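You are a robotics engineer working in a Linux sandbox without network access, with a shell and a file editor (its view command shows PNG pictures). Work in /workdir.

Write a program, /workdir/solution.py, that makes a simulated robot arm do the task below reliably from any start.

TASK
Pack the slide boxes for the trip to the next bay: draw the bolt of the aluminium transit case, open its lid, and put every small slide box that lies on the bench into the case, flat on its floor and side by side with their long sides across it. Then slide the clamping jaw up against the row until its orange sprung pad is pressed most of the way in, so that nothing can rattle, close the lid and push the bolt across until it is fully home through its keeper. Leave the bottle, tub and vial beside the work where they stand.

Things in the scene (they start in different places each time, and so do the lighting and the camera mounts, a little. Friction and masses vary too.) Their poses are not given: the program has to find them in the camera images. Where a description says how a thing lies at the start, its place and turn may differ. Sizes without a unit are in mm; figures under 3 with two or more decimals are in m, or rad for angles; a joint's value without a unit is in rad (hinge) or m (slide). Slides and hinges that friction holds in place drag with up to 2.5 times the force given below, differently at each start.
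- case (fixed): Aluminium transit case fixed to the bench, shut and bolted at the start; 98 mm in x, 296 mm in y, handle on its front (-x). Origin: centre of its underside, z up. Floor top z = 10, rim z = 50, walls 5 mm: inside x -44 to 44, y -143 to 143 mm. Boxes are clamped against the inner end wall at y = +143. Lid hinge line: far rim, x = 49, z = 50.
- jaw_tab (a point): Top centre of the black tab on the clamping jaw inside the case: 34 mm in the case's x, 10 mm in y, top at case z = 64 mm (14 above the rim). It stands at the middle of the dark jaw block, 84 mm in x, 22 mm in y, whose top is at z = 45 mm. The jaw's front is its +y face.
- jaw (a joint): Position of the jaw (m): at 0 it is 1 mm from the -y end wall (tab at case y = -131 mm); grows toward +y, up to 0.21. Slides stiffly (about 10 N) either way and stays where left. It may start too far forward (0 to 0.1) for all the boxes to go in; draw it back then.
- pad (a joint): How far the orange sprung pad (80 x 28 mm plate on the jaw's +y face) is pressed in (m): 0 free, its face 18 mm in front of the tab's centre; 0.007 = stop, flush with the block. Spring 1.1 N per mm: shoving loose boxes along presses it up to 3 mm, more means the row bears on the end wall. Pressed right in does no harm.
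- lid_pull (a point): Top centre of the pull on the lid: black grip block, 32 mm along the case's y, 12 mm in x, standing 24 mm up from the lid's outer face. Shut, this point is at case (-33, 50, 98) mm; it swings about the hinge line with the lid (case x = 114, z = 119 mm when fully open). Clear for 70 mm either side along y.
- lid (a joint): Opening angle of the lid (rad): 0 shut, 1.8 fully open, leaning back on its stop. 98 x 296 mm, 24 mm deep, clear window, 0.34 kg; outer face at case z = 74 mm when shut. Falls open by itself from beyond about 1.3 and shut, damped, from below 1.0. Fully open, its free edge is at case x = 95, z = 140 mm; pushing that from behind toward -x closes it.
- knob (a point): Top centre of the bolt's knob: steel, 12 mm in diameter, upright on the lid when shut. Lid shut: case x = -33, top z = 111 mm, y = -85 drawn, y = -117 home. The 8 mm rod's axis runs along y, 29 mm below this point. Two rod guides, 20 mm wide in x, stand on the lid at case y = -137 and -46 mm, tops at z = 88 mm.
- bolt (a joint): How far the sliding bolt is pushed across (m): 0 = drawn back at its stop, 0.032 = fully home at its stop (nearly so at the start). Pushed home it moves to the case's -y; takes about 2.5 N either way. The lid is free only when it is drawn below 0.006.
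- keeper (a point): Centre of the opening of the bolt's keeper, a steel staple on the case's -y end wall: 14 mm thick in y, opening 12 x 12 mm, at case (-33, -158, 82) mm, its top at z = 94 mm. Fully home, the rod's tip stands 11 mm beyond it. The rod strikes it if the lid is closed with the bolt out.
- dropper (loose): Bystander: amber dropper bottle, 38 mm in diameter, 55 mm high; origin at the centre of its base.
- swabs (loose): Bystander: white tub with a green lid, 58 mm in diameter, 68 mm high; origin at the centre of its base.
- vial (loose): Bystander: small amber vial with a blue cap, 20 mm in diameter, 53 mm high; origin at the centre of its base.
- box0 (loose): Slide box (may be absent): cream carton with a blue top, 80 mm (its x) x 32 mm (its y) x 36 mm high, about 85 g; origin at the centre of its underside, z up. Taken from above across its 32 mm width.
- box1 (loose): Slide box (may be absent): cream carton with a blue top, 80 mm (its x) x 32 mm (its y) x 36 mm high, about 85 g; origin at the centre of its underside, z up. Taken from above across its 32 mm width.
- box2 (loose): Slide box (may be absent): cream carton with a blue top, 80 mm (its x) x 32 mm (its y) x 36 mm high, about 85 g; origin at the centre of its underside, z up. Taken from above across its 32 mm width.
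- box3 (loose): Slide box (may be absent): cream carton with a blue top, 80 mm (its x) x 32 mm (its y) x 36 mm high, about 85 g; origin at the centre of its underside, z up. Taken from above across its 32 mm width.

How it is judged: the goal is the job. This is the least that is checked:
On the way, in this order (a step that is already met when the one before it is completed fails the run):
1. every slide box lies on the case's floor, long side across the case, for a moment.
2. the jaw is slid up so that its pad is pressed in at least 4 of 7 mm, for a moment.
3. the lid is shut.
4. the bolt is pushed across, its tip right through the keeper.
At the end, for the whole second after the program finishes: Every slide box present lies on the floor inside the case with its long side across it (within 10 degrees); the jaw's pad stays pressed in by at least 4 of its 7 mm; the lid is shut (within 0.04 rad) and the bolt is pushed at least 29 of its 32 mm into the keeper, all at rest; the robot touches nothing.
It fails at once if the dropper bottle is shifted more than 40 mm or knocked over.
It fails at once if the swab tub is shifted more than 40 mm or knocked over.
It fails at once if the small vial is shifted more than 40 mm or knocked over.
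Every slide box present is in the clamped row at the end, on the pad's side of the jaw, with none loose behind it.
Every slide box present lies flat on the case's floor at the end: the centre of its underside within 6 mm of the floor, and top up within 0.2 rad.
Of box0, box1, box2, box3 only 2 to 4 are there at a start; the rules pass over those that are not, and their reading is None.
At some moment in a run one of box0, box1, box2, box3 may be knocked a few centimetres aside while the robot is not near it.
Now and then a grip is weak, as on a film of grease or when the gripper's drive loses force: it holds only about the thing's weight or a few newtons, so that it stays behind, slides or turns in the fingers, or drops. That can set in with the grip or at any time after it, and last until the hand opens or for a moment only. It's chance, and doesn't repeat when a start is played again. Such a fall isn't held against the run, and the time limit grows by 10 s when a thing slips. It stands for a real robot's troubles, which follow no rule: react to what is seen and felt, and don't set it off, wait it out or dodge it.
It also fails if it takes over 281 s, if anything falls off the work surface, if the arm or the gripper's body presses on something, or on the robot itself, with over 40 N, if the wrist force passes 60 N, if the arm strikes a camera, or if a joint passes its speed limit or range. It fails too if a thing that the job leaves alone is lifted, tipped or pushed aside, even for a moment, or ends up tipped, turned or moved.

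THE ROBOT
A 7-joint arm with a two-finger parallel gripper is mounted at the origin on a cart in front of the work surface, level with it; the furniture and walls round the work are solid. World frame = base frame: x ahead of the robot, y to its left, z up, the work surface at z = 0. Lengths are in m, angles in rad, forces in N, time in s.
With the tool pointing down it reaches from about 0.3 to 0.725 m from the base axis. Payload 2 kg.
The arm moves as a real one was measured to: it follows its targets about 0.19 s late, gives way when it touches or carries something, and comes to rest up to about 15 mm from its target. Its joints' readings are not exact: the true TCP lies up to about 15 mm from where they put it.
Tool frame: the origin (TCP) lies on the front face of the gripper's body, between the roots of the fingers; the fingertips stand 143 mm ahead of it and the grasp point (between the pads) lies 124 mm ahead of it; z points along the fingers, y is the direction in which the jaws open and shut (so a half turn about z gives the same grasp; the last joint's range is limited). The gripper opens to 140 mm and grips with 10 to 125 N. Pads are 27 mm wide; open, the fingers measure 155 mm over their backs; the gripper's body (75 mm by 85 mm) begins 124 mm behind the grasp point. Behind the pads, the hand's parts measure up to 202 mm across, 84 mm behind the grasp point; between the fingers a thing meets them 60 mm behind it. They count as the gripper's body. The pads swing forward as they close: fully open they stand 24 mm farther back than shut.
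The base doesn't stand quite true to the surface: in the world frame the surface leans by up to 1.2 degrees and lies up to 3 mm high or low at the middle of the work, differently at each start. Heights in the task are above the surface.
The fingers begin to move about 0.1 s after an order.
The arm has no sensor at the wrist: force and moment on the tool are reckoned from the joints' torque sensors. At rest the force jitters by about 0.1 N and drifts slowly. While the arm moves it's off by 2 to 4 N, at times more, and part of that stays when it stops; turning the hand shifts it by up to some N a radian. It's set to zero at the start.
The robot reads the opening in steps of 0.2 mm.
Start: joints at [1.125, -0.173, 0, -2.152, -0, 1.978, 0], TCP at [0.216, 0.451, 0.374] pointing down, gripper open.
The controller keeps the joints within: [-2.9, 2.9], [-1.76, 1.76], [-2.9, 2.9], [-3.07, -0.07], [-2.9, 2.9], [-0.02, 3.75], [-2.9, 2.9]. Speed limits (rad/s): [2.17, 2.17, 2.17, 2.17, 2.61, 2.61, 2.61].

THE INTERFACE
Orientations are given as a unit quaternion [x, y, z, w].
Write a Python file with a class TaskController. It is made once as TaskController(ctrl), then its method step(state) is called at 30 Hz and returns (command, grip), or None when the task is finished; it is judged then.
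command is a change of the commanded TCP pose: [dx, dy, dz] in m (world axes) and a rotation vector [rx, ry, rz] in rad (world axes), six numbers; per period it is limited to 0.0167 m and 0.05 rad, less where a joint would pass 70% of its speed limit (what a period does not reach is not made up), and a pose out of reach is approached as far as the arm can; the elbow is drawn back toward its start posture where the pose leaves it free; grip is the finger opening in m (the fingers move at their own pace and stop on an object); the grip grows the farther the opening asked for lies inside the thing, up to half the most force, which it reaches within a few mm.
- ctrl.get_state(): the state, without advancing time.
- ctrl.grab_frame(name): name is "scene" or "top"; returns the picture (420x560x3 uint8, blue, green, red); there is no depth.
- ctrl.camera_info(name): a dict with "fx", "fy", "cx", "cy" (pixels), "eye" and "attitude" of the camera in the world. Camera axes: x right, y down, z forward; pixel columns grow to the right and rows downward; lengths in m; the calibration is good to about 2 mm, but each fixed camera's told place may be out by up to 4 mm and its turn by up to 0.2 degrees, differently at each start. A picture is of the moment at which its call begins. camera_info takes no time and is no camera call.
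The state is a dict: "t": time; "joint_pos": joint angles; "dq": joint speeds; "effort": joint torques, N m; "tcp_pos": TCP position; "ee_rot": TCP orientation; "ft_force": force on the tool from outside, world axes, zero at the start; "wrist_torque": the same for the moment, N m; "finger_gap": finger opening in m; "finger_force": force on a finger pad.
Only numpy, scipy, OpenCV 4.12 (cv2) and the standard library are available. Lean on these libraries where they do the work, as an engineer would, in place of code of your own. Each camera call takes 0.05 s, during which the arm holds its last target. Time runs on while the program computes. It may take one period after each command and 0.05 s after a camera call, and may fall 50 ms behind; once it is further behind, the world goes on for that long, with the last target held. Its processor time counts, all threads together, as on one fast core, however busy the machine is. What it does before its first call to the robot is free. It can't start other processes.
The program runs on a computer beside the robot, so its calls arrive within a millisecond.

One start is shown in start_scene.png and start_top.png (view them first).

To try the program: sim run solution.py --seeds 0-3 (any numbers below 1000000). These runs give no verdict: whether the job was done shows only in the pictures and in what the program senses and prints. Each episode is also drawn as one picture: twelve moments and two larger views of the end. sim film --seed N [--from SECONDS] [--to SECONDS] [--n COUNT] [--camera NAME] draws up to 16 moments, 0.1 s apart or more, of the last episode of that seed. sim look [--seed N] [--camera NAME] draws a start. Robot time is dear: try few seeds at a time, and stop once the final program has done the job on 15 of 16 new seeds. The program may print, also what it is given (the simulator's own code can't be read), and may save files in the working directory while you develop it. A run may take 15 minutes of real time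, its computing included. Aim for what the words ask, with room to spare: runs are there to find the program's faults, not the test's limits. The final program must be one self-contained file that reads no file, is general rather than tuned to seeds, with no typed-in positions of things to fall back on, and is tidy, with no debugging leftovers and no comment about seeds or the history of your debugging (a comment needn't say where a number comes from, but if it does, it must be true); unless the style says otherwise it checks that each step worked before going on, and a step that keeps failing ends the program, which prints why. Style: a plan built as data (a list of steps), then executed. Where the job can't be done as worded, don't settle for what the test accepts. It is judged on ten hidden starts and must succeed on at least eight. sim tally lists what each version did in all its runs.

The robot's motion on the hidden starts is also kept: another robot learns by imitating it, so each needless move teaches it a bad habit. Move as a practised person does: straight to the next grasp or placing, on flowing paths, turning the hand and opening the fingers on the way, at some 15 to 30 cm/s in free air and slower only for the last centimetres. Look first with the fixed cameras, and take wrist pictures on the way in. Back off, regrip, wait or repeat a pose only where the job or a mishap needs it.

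View /workdir/start_scene.png

View /workdir/start_top.png

```bash
cd /workdir; ls -la; sim --help; sim run --help; sim look --help; sim film --help; nproc; python3 -V
```

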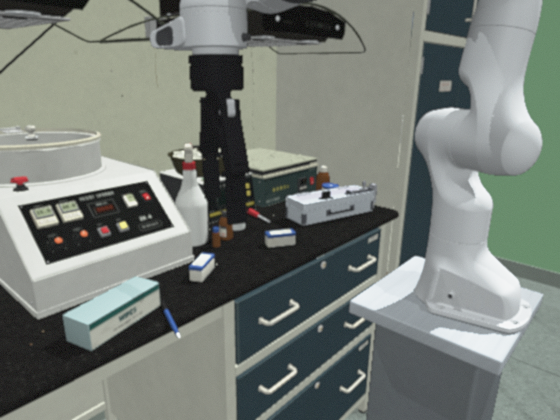

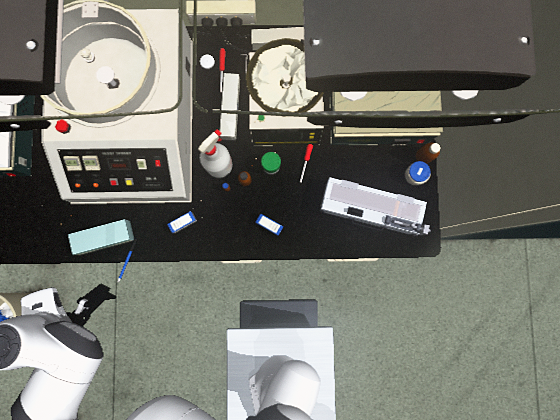

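```text
total 792
drwxr-xr-x  3 agent agent   4096 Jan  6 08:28 .
drwxr-xr-x 23 root  root    4096 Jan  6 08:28 ..
drwxr-xr-x  2 agent agent   4096 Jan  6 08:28 pics
-rw-r--r--  1 agent agent 363047 Jan  1  1970 start_scene.png
-rw-r--r--  1 agent agent 431029 Jan  1  1970 start_top.png
usage: sim [-h] {run,look,film,tally} ...

positional arguments:
  {run,look,film,tally}

options:
  -h, --help            show this help message and exit
usage: sim run [-h] [--seeds SEEDS] [--film] program

positional arguments:
  program

options:
  -h, --help     show this help message and exit
  --seeds SEEDS
  --film
usage: sim look [-h] [--seed SEED] [--camera CAMERA]

options:
  -h, --help       show this help message and exit
  --seed SEED
  --camera CAMERA
usage: sim film [-h] [--seed SEED] [--from START] [--to STOP] [--n N]
                [--camera CAMERA]

options:
  -h, --help       show this help message and exit
  --seed SEED
  --from START
  --to STOP
  --n N
  --camera CAMERA
4
Python 3.13.15
```

```bash
cd /workdir; mkdir -p d; cat > probe.py <<'E'
import cv2, numpy as np, pickle, time, os, glob
class TaskController:
    def __init__(s, ctrl):
        s.c=ctrl
        d={}
        for n in ("scene","top"):
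            d[n]=[ctrl.grab_frame(n) for _ in range(3)]; d[n+"_i"]=ctrl.camera_info(n); print(d[n+"_i"])
        d['st']=ctrl.get_state(); print(d['st'])
        k=len(glob.glob('/workdir/d/p_*.pkl'))
        import hashlib
        pickle.dump(d,open('/workdir/d/p_%s.pkl'%hashlib.md5(str(d['top_i']).encode()).hexdigest()[:6],'wb'))
        print(hashlib.md5(str(d['top_i']).encode()).hexdigest()[:6])
    def step(s,st): return None
E
time sim run probe.py --seeds 0-7; ls d pics; python3 -c "import mujoco"; python3 -c "import matplotlib"
```

```text
seed 0: ran (1.6 s)
  peaks (forces smoothed over 0.04 s; joint_speed as a share of its limit): {'wrist_N': 0.04, 'joint_speed': 0.0}
  printed:
    {'fx': 428.5481770296849, 'fy': 428.5481770296849, 'cx': 279.6131300113182, 'cy': 211.30845884890698, 'eye': array([-0.27094652,  0.86100638,  0.46366527]), 'attitude': array([-0.26322413,  0.76495463, -0.5491302 ,  0.20979393])}
    {'fx': 464.22487322054235, 'fy': 464.22487322054235, 'cx': 282.15614882880527, 'cy': 206.65424400605139, 'eye': array([ 0.35612183, -0.00509129,  1.4008455 ]), 'attitude': array([ 0.70728795, -0.70476173,  0.03566202, -0.04222422])}
    {'t': 0.3, 'joint_pos': array([ 1.12500152e+00, -1.72661297e-01, -2.83264944e-05, -2.15192203e+00,
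           -1.24395083e-05,  1.97833497e+00, -1.36529847e-05]), 'dq': array([ 0.00027562, -0.00095153, -0.00024393,  0.00057263,  0.00027531,
           -0.00018062,  0.00031457]), 'effort': array([ -0.16157602, -25.89430551,  -0.33287115,  24.01047178,
             0.64750257,   2.56486724,   0.04505719]), 'tcp_pos': array([0.2155886 , 0.45109897, 0.37381579]), 'ee_rot': array([ 8.45926487e-01,  5.33299320e-01, -3.89821957e-04,  2.49620059e-04]), 'ft_force': array([-0.07362118, -0.06411212, -0.04709567]), 'wrist_torque': array([-0.00232029, -0.00769447,  0.01002503]), 'finger_force': 0.0, 'finger_gap': 0.140049}
    58f802
seed 1: ran (1.6 s)
  peaks (forces smoothed over 0.04 s; joint_speed as a share of its limit): {'wrist_N': 0.03, 'joint_speed': 0.0}
  printed:
    {'fx': 428.5481770296849, 'fy': 428.5481770296849, 'cx': 279.6131300113182, 'cy': 211.30845884890698, 'eye': array([-0.24816253,  0.88441695,  0.46680365]), 'attitude': array([-0.28739542,  0.75820993, -0.54925053,  0.2021025 ])}
    {'fx': 464.22487322054235, 'fy': 464.22487322054235, 'cx': 282.15614882880527, 'cy': 206.65424400605139, 'eye': array([3.81006376e-01, 5.85592803e-04, 1.39698704e+00]), 'attitude': array([-0.6999528 ,  0.71333731, -0.02744404,  0.02151248])}
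    {'t': 0.3, 'joint_pos': array([ 1.12499096e+00, -1.72654139e-01, -3.09441691e-06, -2.15191962e+00,
           -2.18830850e-05,  1.97834516e+00,  2.46967556e-05]), 'dq': array([-0.00032081,  0.00081498,  0.00015658,  0.00076235,  0.0003069 ,
            0.00050834, -0.00027206]), 'effort': array([ -0.41600778, -25.40918519,  -0.6384063 ,  24.0456741 ,
             0.63799542,   2.59085576,   0.0656405 ]), 'tcp_pos': array([0.21558466, 0.45110428, 0.37381424]), 'ee_rot': array([ 8.45931903e-01,  5.33290731e-01, -3.84045000e-04,  2.53678313e-04]), 'ft_force': array([-0.10432574, -0.03028219,  0.00019407]), 'wrist_torque': array([-0.00491006, -0.01482686,  0.02230951]), 'finger_force': 0.0, 'finger_gap': 0.140049}
    cde6ce
seed 2: ran (1.6 s)
  peaks (forces smoothed over 0.04 s; joint_speed as a share of its limit): {'wrist_N': 0.03, 'joint_speed': 0.0}
  printed:
    {'fx': 428.5481770296849, 'fy': 428.5481770296849, 'cx': 279.6131300113182, 'cy': 211.30845884890698, 'eye': array([-0.27676801,  0.85773793,  0.4703592 ]), 'attitude': array([-0.27911902,  0.76191048, -0.54698042,  0.20590632])}
    {'fx': 464.22487322054235, 'fy': 464.22487322054235, 'cx': 282.15614882880527, 'cy': 206.65424400605139, 'eye': array([ 0.33740375, -0.027232  ,  1.42048767]), 'attitude': array([-0.6953424 ,  0.71653872, -0.03240374,  0.04495792])}
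    {'t': 0.3, 'joint_pos': array([ 1.12498292e+00, -1.72683488e-01, -3.21974055e-05, -2.15193112e+00,
           -5.66432924e-06,  1.97831387e+00,  1.20936755e-05]), 'dq': array([ 3.85147106e-05,  3.98467389e-04,  3.25862243e-04,  4.47969036e-04,
           -3.17986656e-05,  1.25412436e-04, -1.92641355e-04]), 'effort': array([ -0.0454483 , -26.04613011,  -0.2528924 ,  23.93737228,
             0.70426976,   2.54638627,   0.04686757]), 'tcp_pos': array([0.21559439, 0.45108747, 0.37382073]), 'ee_rot': array([ 8.45940045e-01,  5.33277810e-01, -3.95040510e-04,  2.48841491e-04]), 'ft_force': array([ 0.06311647, -0.10246682, -0.06716371]), 'wrist_torque': array([ 0.01516957,  0.01436777, -0.01010078]), 'finger_force': 0.0, 'finger_gap': 0.140049}
    4c529c
seed 3: ran (1.6 s)
  peaks (forces smoothed over 0.04 s; joint_speed as a share of its limit): {'wrist_N': 0.05, 'joint_speed': 0.0}
  printed:
    {'fx': 428.5481770296849, 'fy': 428.5481770296849, 'cx': 279.6131300113182, 'cy': 211.30845884890698, 'eye': array([-0.27533431,  0.87278311,  0.45329433]), 'attitude': array([-0.28419798,  0.75200129, -0.55718688,  0.20801045])}
    {'fx': 464.22487322054235, 'fy': 464.22487322054235, 'cx': 282.15614882880527, 'cy': 206.65424400605139, 'eye': array([ 0.32980459, -0.01620701,  1.41176905]), 'attitude': array([-0.70135849,  0.71054285, -0.03641738,  0.04357651])}
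    {'t': 0.3, 'joint_pos': array([ 1.12499354e+00, -1.72655835e-01, -1.84696757e-04, -2.15193663e+00,
            2.24332349e-06,  1.97833059e+00, -4.74038228e-06]), 'dq': array([ 1.54197730e-04,  4.65055356e-04, -4.89571821e-04,  4.14114141e-05,
           -2.22611991e-04, -6.09947774e-04, -4.60296330e-04]), 'effort': array([  0.35736518, -25.99487771,   0.17771977,  23.90223117,
             0.69701448,   2.5629647 ,   0.08333428]), 'tcp_pos': array([0.21565853, 0.45106017, 0.37380576]), 'ee_rot': array([ 8.45973610e-01,  5.33224554e-01, -4.10937278e-04,  2.39043902e-04]), 'ft_force': array([-0.08395549,  0.09568372, -0.00590303]), 'wrist_torque': array([ 0.02981356,  0.00478738, -0.01166175]), 'finger_force': 0.0, 'finger_gap': 0.140049}
    9953be
seed 4: ran (1.6 s)
  peaks (forces smoothed over 0.04 s; joint_speed as a share of its limit): {'wrist_N': 0.04, 'joint_speed': 0.0}
  printed:
    {'fx': 428.5481770296849, 'fy': 428.5481770296849, 'cx': 279.6131300113182, 'cy': 211.30845884890698, 'eye': array([-0.25386985,  0.88853691,  0.48407527]), 'attitude': array([-0.28620288,  0.76117318, -0.54860373,  0.19426076])}
    {'fx': 464.22487322054235, 'fy': 464.22487322054235, 'cx': 282.15614882880527, 'cy': 206.65424400605139, 'eye': array([0.37604953, 0.00247381, 1.39698632]), 'attitude': array([-0.69518611,  0.71703732, -0.03953205,  0.03179572])}
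    {'t': 0.3, 'joint_pos': array([ 1.12497500e+00, -1.72615776e-01, -8.86786651e-06, -2.15191452e+00,
           -7.52355602e-06,  1.97833943e+00, -4.80057226e-07]), 'dq': array([ 2.01531503e-04,  7.24291234e-04,  1.33232703e-05, -3.49309381e-04,
            3.07351926e-05, -6.08993199e-04,  4.38811347e-04]), 'effort': array([ -0.22626263, -25.3743855 ,  -0.48514687,  24.03704491,
             0.63716812,   2.62176461,   0.07768469]), 'tcp_pos': array([0.21559323, 0.45110221, 0.37379697]), 'ee_rot': array([ 8.45932473e-01,  5.33289810e-01, -4.04326162e-04,  2.58074343e-04]), 'ft_force': array([ 0.09991091, -0.14927881, -0.03362035]), 'wrist_torque': array([-0.01619119, -0.01323489,  0.01452938]), 'finger_force': 0.0, 'finger_gap': 0.140049}
    cf5dee
seed 5: ran (1.6 s)
  peaks (forces smoothed over 0.04 s; joint_speed as a share of its limit): {'wrist_N': 0.02, 'joint_speed': 0.0}
  printed:
    {'fx': 428.5481770296849, 'fy': 428.5481770296849, 'cx': 279.6131300113182, 'cy': 211.30845884890698, 'eye': array([-0.26498714,  0.88459881,  0.4679398 ]), 'attitude': array([-0.27550982,  0.75478928, -0.55404671,  0.21776071])}
    {'fx': 464.22487322054235, 'fy': 464.22487322054235, 'cx': 282.15614882880527, 'cy': 206.65424400605139, 'eye': array([ 0.33398853, -0.02633015,  1.42109263]), 'attitude': array([-0.69900287,  0.71267199, -0.03642849,  0.04654665])}
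    {'t': 0.3, 'joint_pos': array([ 1.12499505e+00, -1.72702481e-01, -6.49444770e-06, -2.15196627e+00,
           -9.13628525e-06,  1.97835884e+00,  9.49512722e-06]), 'dq': array([-3.84604300e-06,  5.68594871e-04,  6.35460756e-07,  6.86836126e-04,
           -5.56682252e-05,  6.37164376e-05,  3.64816445e-04]), 'effort': array([ -0.15287789, -26.06912317,  -0.45194314,  23.95052149,
             0.64293223,   2.53164719,   0.07474149]), 'tcp_pos': array([0.21557721, 0.4510941 , 0.37381755]), 'ee_rot': array([ 8.45929005e-01,  5.33295335e-01, -3.80817224e-04,  2.44378250e-04]), 'ft_force': array([ 0.01634592, -0.05621734, -0.02149202]), 'wrist_torque': array([-0.02067171,  0.01845978,  0.02762599]), 'finger_force': 0.0, 'finger_gap': 0.140049}
    1aad40
seed 6: ran (1.6 s)
  peaks (forces smoothed over 0.04 s; joint_speed as a share of its limit): {'wrist_N': 0.02, 'joint_speed': 0.0}
  printed:
    {'fx': 428.5481770296849, 'fy': 428.5481770296849, 'cx': 279.6131300113182, 'cy': 211.30845884890698, 'eye': array([-0.24692186,  0.89061212,  0.49274451]), 'attitude': array([-0.27295394,  0.76295686, -0.54917422,  0.20445208])}
    {'fx': 464.22487322054235, 'fy': 464.22487322054235, 'cx': 282.15614882880527, 'cy': 206.65424400605139, 'eye': array([ 0.36241888, -0.02607478,  1.42580966]), 'attitude': array([ 0.71434898, -0.69835715,  0.02867113, -0.03436255])}
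    {'t': 0.3, 'joint_pos': array([ 1.12501037e+00, -1.72633025e-01,  9.24165771e-07, -2.15193532e+00,
           -6.73449431e-06,  1.97833560e+00, -2.93293651e-07]), 'dq': array([ 1.86847682e-04, -2.22327470e-04, -2.39725280e-04,  4.10719523e-04,
            4.86281051e-04, -7.04675422e-05,  3.04859298e-04]), 'effort': array([ -0.39893413, -25.53072698,  -0.61949761,  23.99722514,
             0.6273932 ,   2.56364766,   0.05245153]), 'tcp_pos': array([0.21556955, 0.45110531, 0.37379542]), 'ee_rot': array([ 8.45920601e-01,  5.33308638e-01, -4.07180403e-04,  2.60452616e-04]), 'ft_force': array([-0.14614268, -0.19315397,  0.0281189 ]), 'wrist_torque': array([-0.00698422, -0.01021336,  0.01549592]), 'finger_force': 0.0, 'finger_gap': 0.140049}
    ff175e
seed 7: ran (1.6 s)
  peaks (forces smoothed over 0.04 s; joint_speed as a share of its limit): {'wrist_N': 0.04, 'joint_speed': 0.0}
  printed:
    {'fx': 428.5481770296849, 'fy': 428.5481770296849, 'cx': 279.6131300113182, 'cy': 211.30845884890698, 'eye': array([-0.28875387,  0.86375842,  0.45756957]), 'attitude': array([-0.27188912,  0.75270006, -0.55725841,  0.22131875])}
    {'fx': 464.22487322054235, 'fy': 464.22487322054235, 'cx': 282.15614882880527, 'cy': 206.65424400605139, 'eye': array([ 0.34666873, -0.01355969,  1.39151282]), 'attitude': array([-0.70042962,  0.71193935, -0.03912767,  0.03177635])}
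    {'t': 0.3, 'joint_pos': array([ 1.12501461e+00, -1.72689825e-01, -8.12998516e-05, -2.15193640e+00,
            5.75871369e-06,  1.97832784e+00,  2.82319442e-05]), 'dq': array([ 3.33908148e-05, -6.14531402e-04, -1.84777774e-04,  6.16443345e-04,
           -5.25049560e-04, -1.13402989e-03, -4.56455367e-05]), 'effort': array([ 2.35128303e-02, -2.61197697e+01, -1.45522854e-01,  2.38058997e+01,
            6.96265574e-01,  2.48274622e+00,  4.81471297e-02]), 'tcp_pos': array([0.21560111, 0.45108552, 0.37382262]), 'ee_rot': array([ 8.45950005e-01,  5.33262017e-01, -3.93732931e-04,  2.36832320e-04]), 'ft_force': array([-0.04673703, -0.02664499,  0.0804977 ]), 'wrist_torque': array([0.00954744, 0.0111128 , 0.01018316]), 'finger_force': 0.0, 'finger_gap': 0.140049}
    12c3ac
8 run
d:
p_12c3ac.pkl
p_1aad40.pkl
p_4c529c.pkl
p_58f802.pkl
p_9953be.pkl
p_cde6ce.pkl
p_cf5dee.pkl
p_ff175e.pkl

pics:

real	0m19.678s
user	0m0.024s
sys	0m0.014s
Traceback (most recent call last):
  File "<string>", line 1, in <module>
    import matplotlib
ModuleNotFoundError: No module named 'matplotlib'
```

```bash
cd /workdir; i=0; for h in 58f802 cde6ce 4c529c 9953be cf5dee 1aad40 ff175e 12c3ac; do mv d/p_$h.pkl d/s$i.pkl; i=$((i+1)); done
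cat > v.py <<'E'
import pickle,cv2,numpy as np
D=[pickle.load(open(f'd/s{i}.pkl','rb')) for i in range(8)]
t=[cv2.resize(d['top'][0][110:300,110:480],None,fx=2.5,fy=2.5,interpolation=cv2.INTER_CUBIC) for d in D]
cv2.imwrite('d/a.png',np.vstack([np.hstack(t[i:i+2]) for i in range(0,8,2)]))
t=[cv2.resize(d['scene'][0][140:310,130:430],None,fx=3,fy=3,interpolation=cv2.INTER_CUBIC) for d in D]
cv2.imwrite('d/b.png',np.vstack([np.hstack(t[i:i+2]) for i in range(0,8,2)]))
d=D[0]
print(np.std(d['top'][0].astype(float)-d['top'][1]),np.std(d['scene'][0].astype(float)-d['scene'][1]))
E
python3 v.py
```

View /workdir/d/a.png

View /workdir/d/b.png

```text
3.8846368605642136 1.9745665599373352
```

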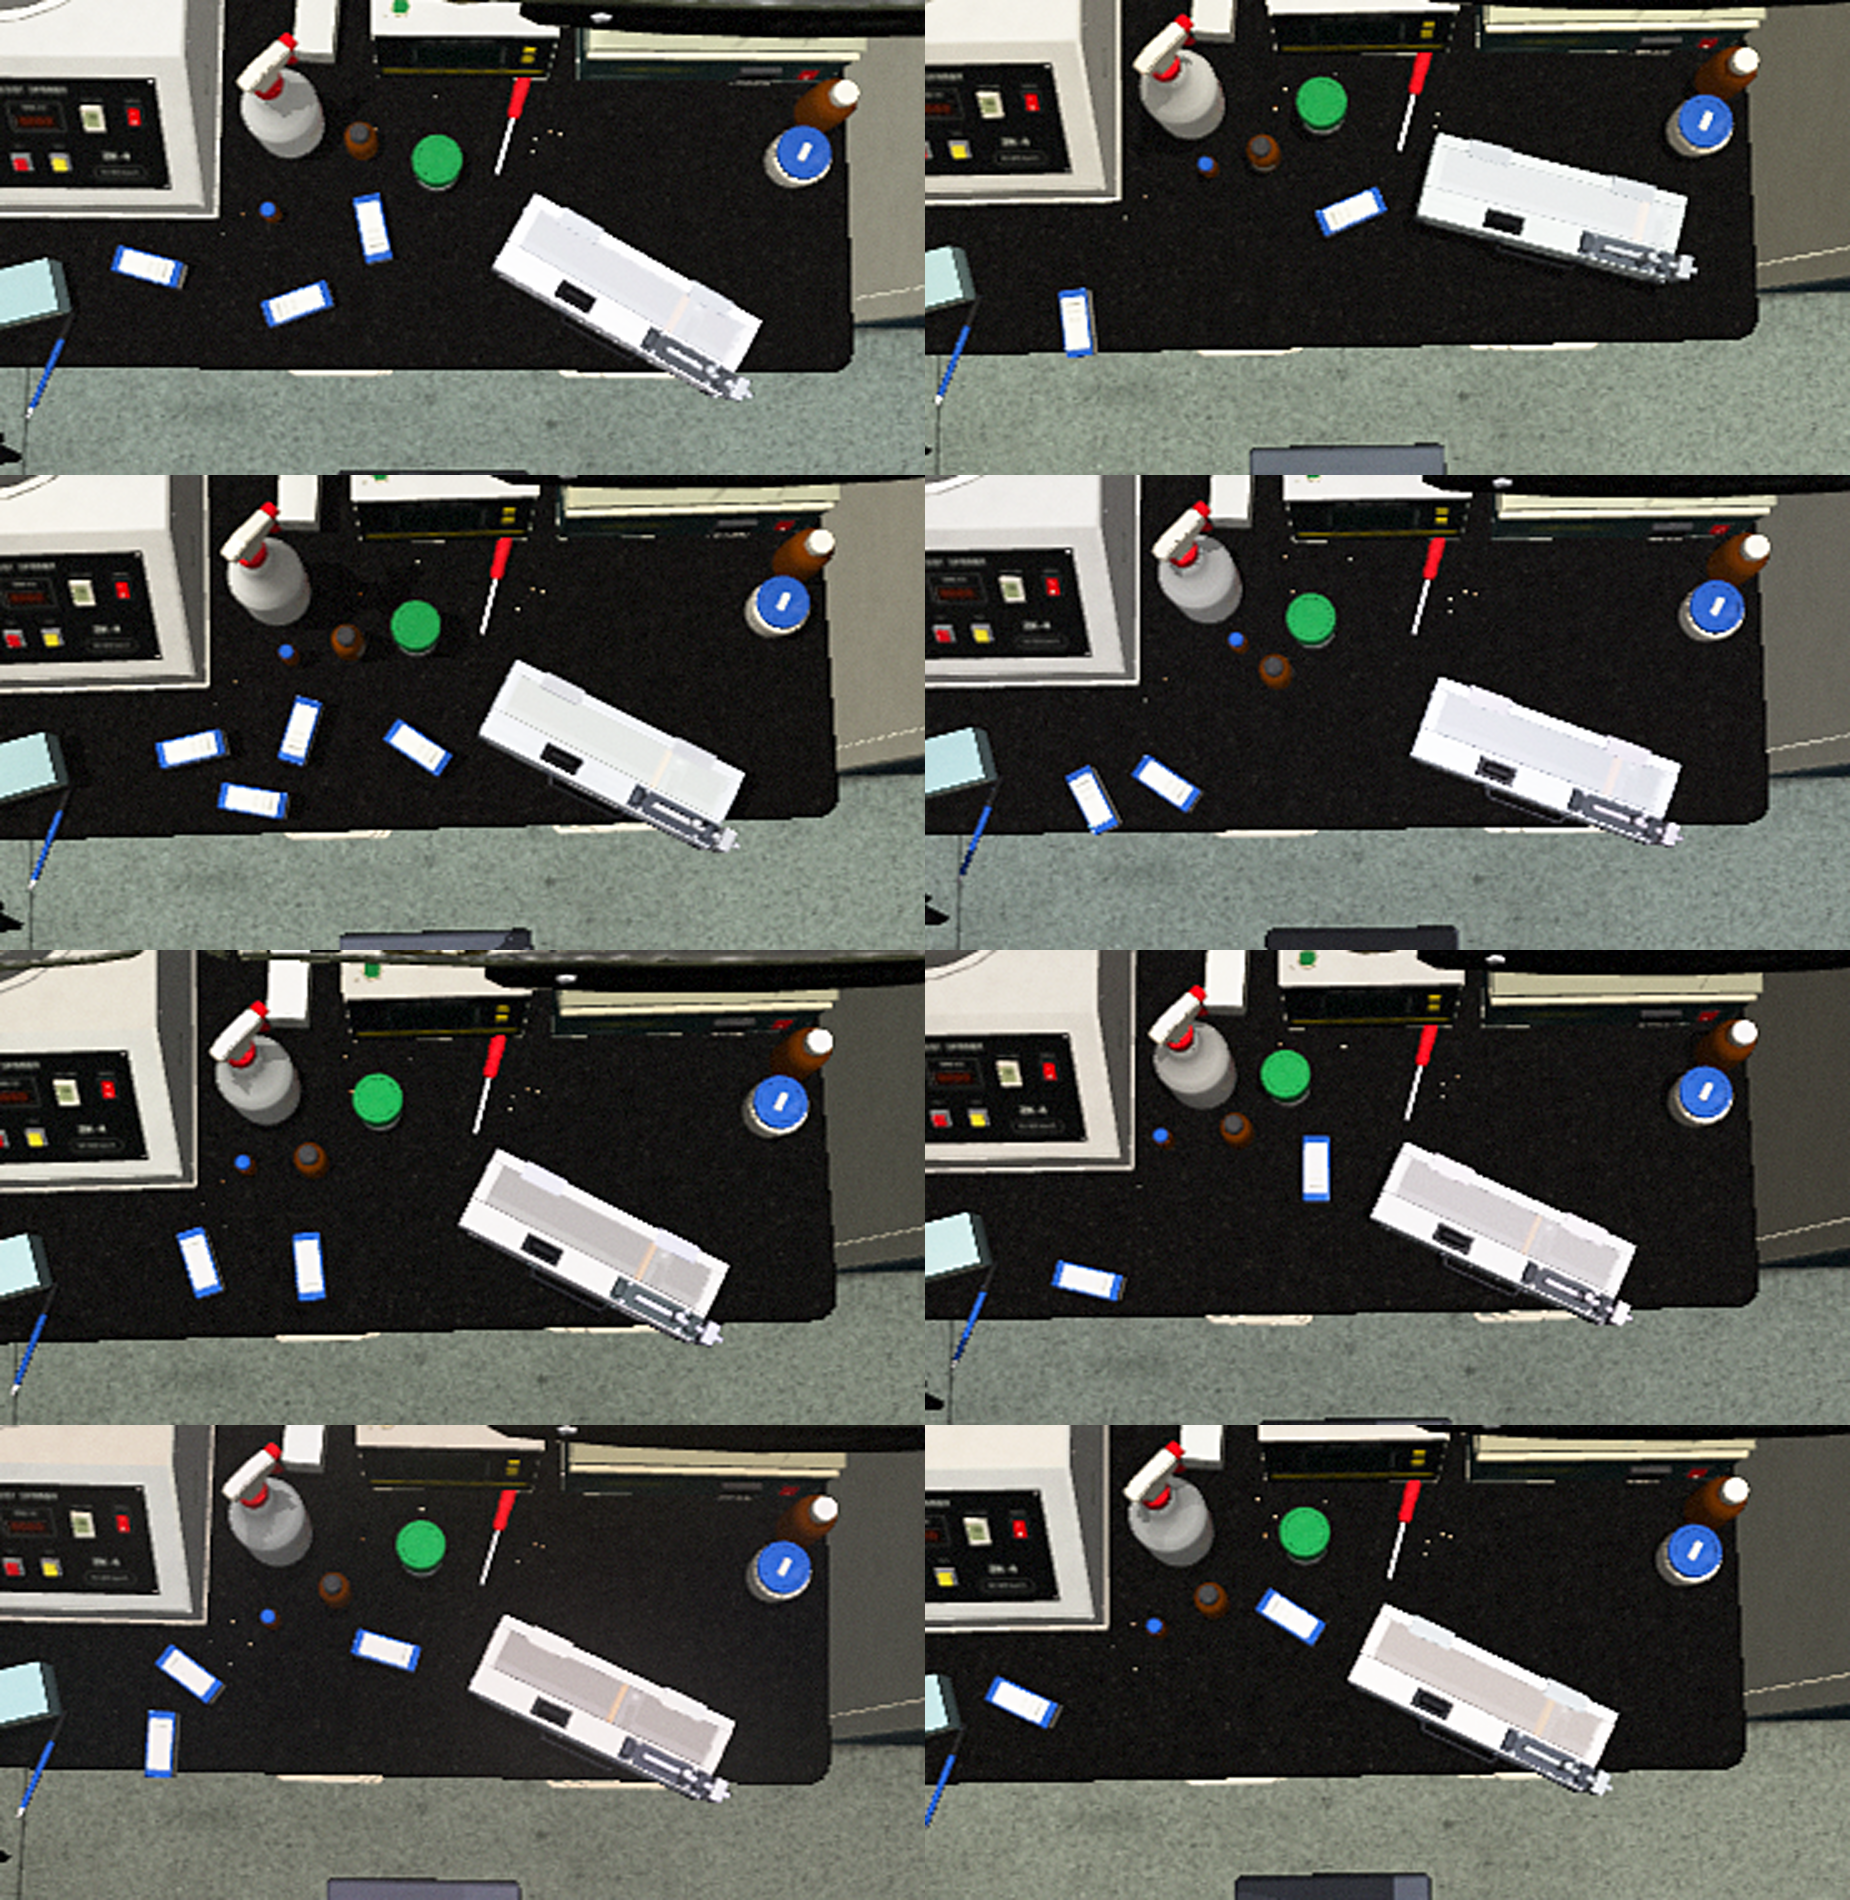

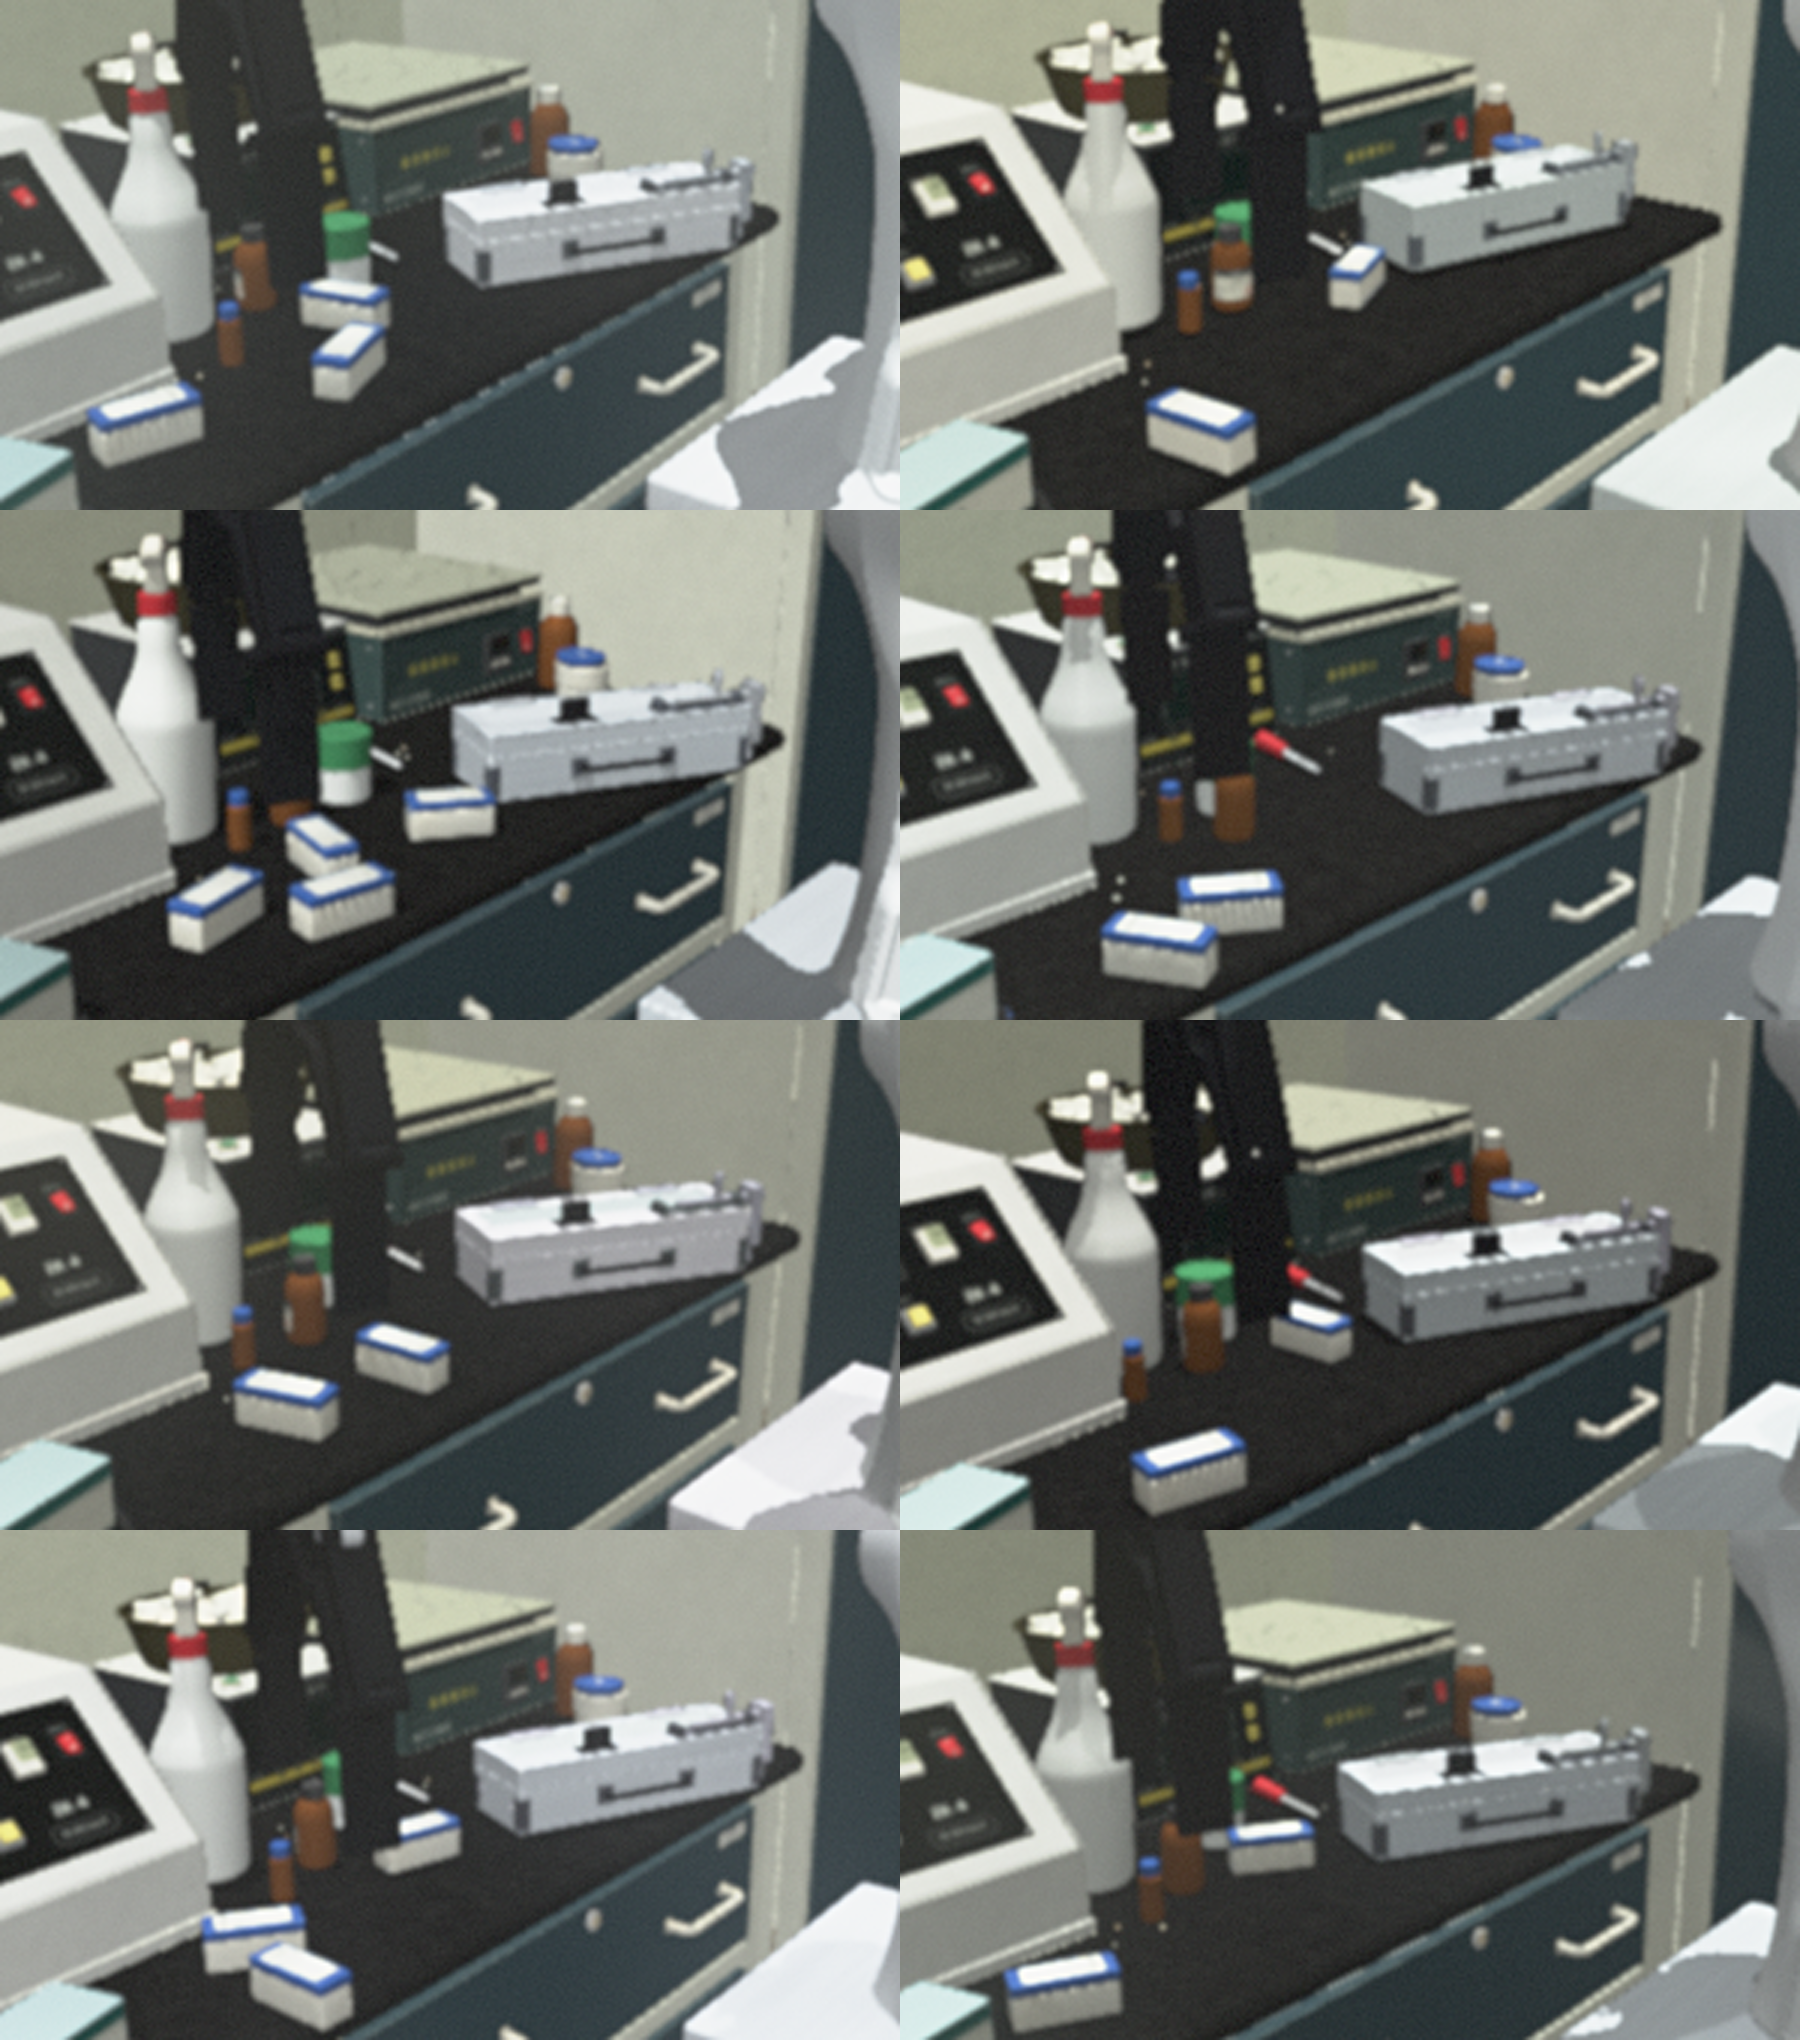

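```bash
cd /workdir; cat > geo.py <<'E'
import pickle,cv2,numpy as np
from scipy.spatial.transform import Rotation as Rot
class Cam:
    def __init__(s,i):
        s.f=np.array([i['fx'],i['fy']]);s.c=np.array([i['cx'],i['cy']]);s.eye=np.array(i['eye']);s.R=Rot.from_quat(i['attitude']).as_matrix()
    def project(s,P):
        q=(np.asarray(P)-s.eye)@s.R; return q[...,:2]/q[...,2:]*s.f+s.c
    def ray(s,uv):
        uv=np.asarray(uv,float); d=np.concatenate([(uv-s.c)/s.f,np.ones(uv.shape[:-1]+(1,))],-1); return d@s.R.T
    def at(s,uv,z):
        d=s.ray(uv); return s.eye+d*((z-s.eye[2])/d[...,2:])
def load(i): return pickle.load(open(f'd/s{i}.pkl','rb'))
E
cat > v.py <<'E'
from geo import *
z=lambda im,k:cv2.resize(im,None,fx=k,fy=k,interpolation=cv2.INTER_CUBIC)
d=load(4);e=load(1)
m=lambda d,n:np.mean(d[n],0).astype(np.uint8)
a=z(m(d,'top')[180:280,280:420],6);b=z(m(e,'top')[150:250,295:435],6)
c=z(m(d,'scene')[165:265,265:405],6);f=z(m(d,'top')[260:360,0:140],6)
cv2.imwrite('d/a.png',np.vstack([np.hstack([a,b]),np.hstack([c,f])]))
cv2.imwrite('d/b.png',np.hstack([z(m(d,'scene'),1.7),z(m(d,'top'),1.7)]))
E
python3 v.py
```

View /workdir/d/a.png

View /workdir/d/b.png

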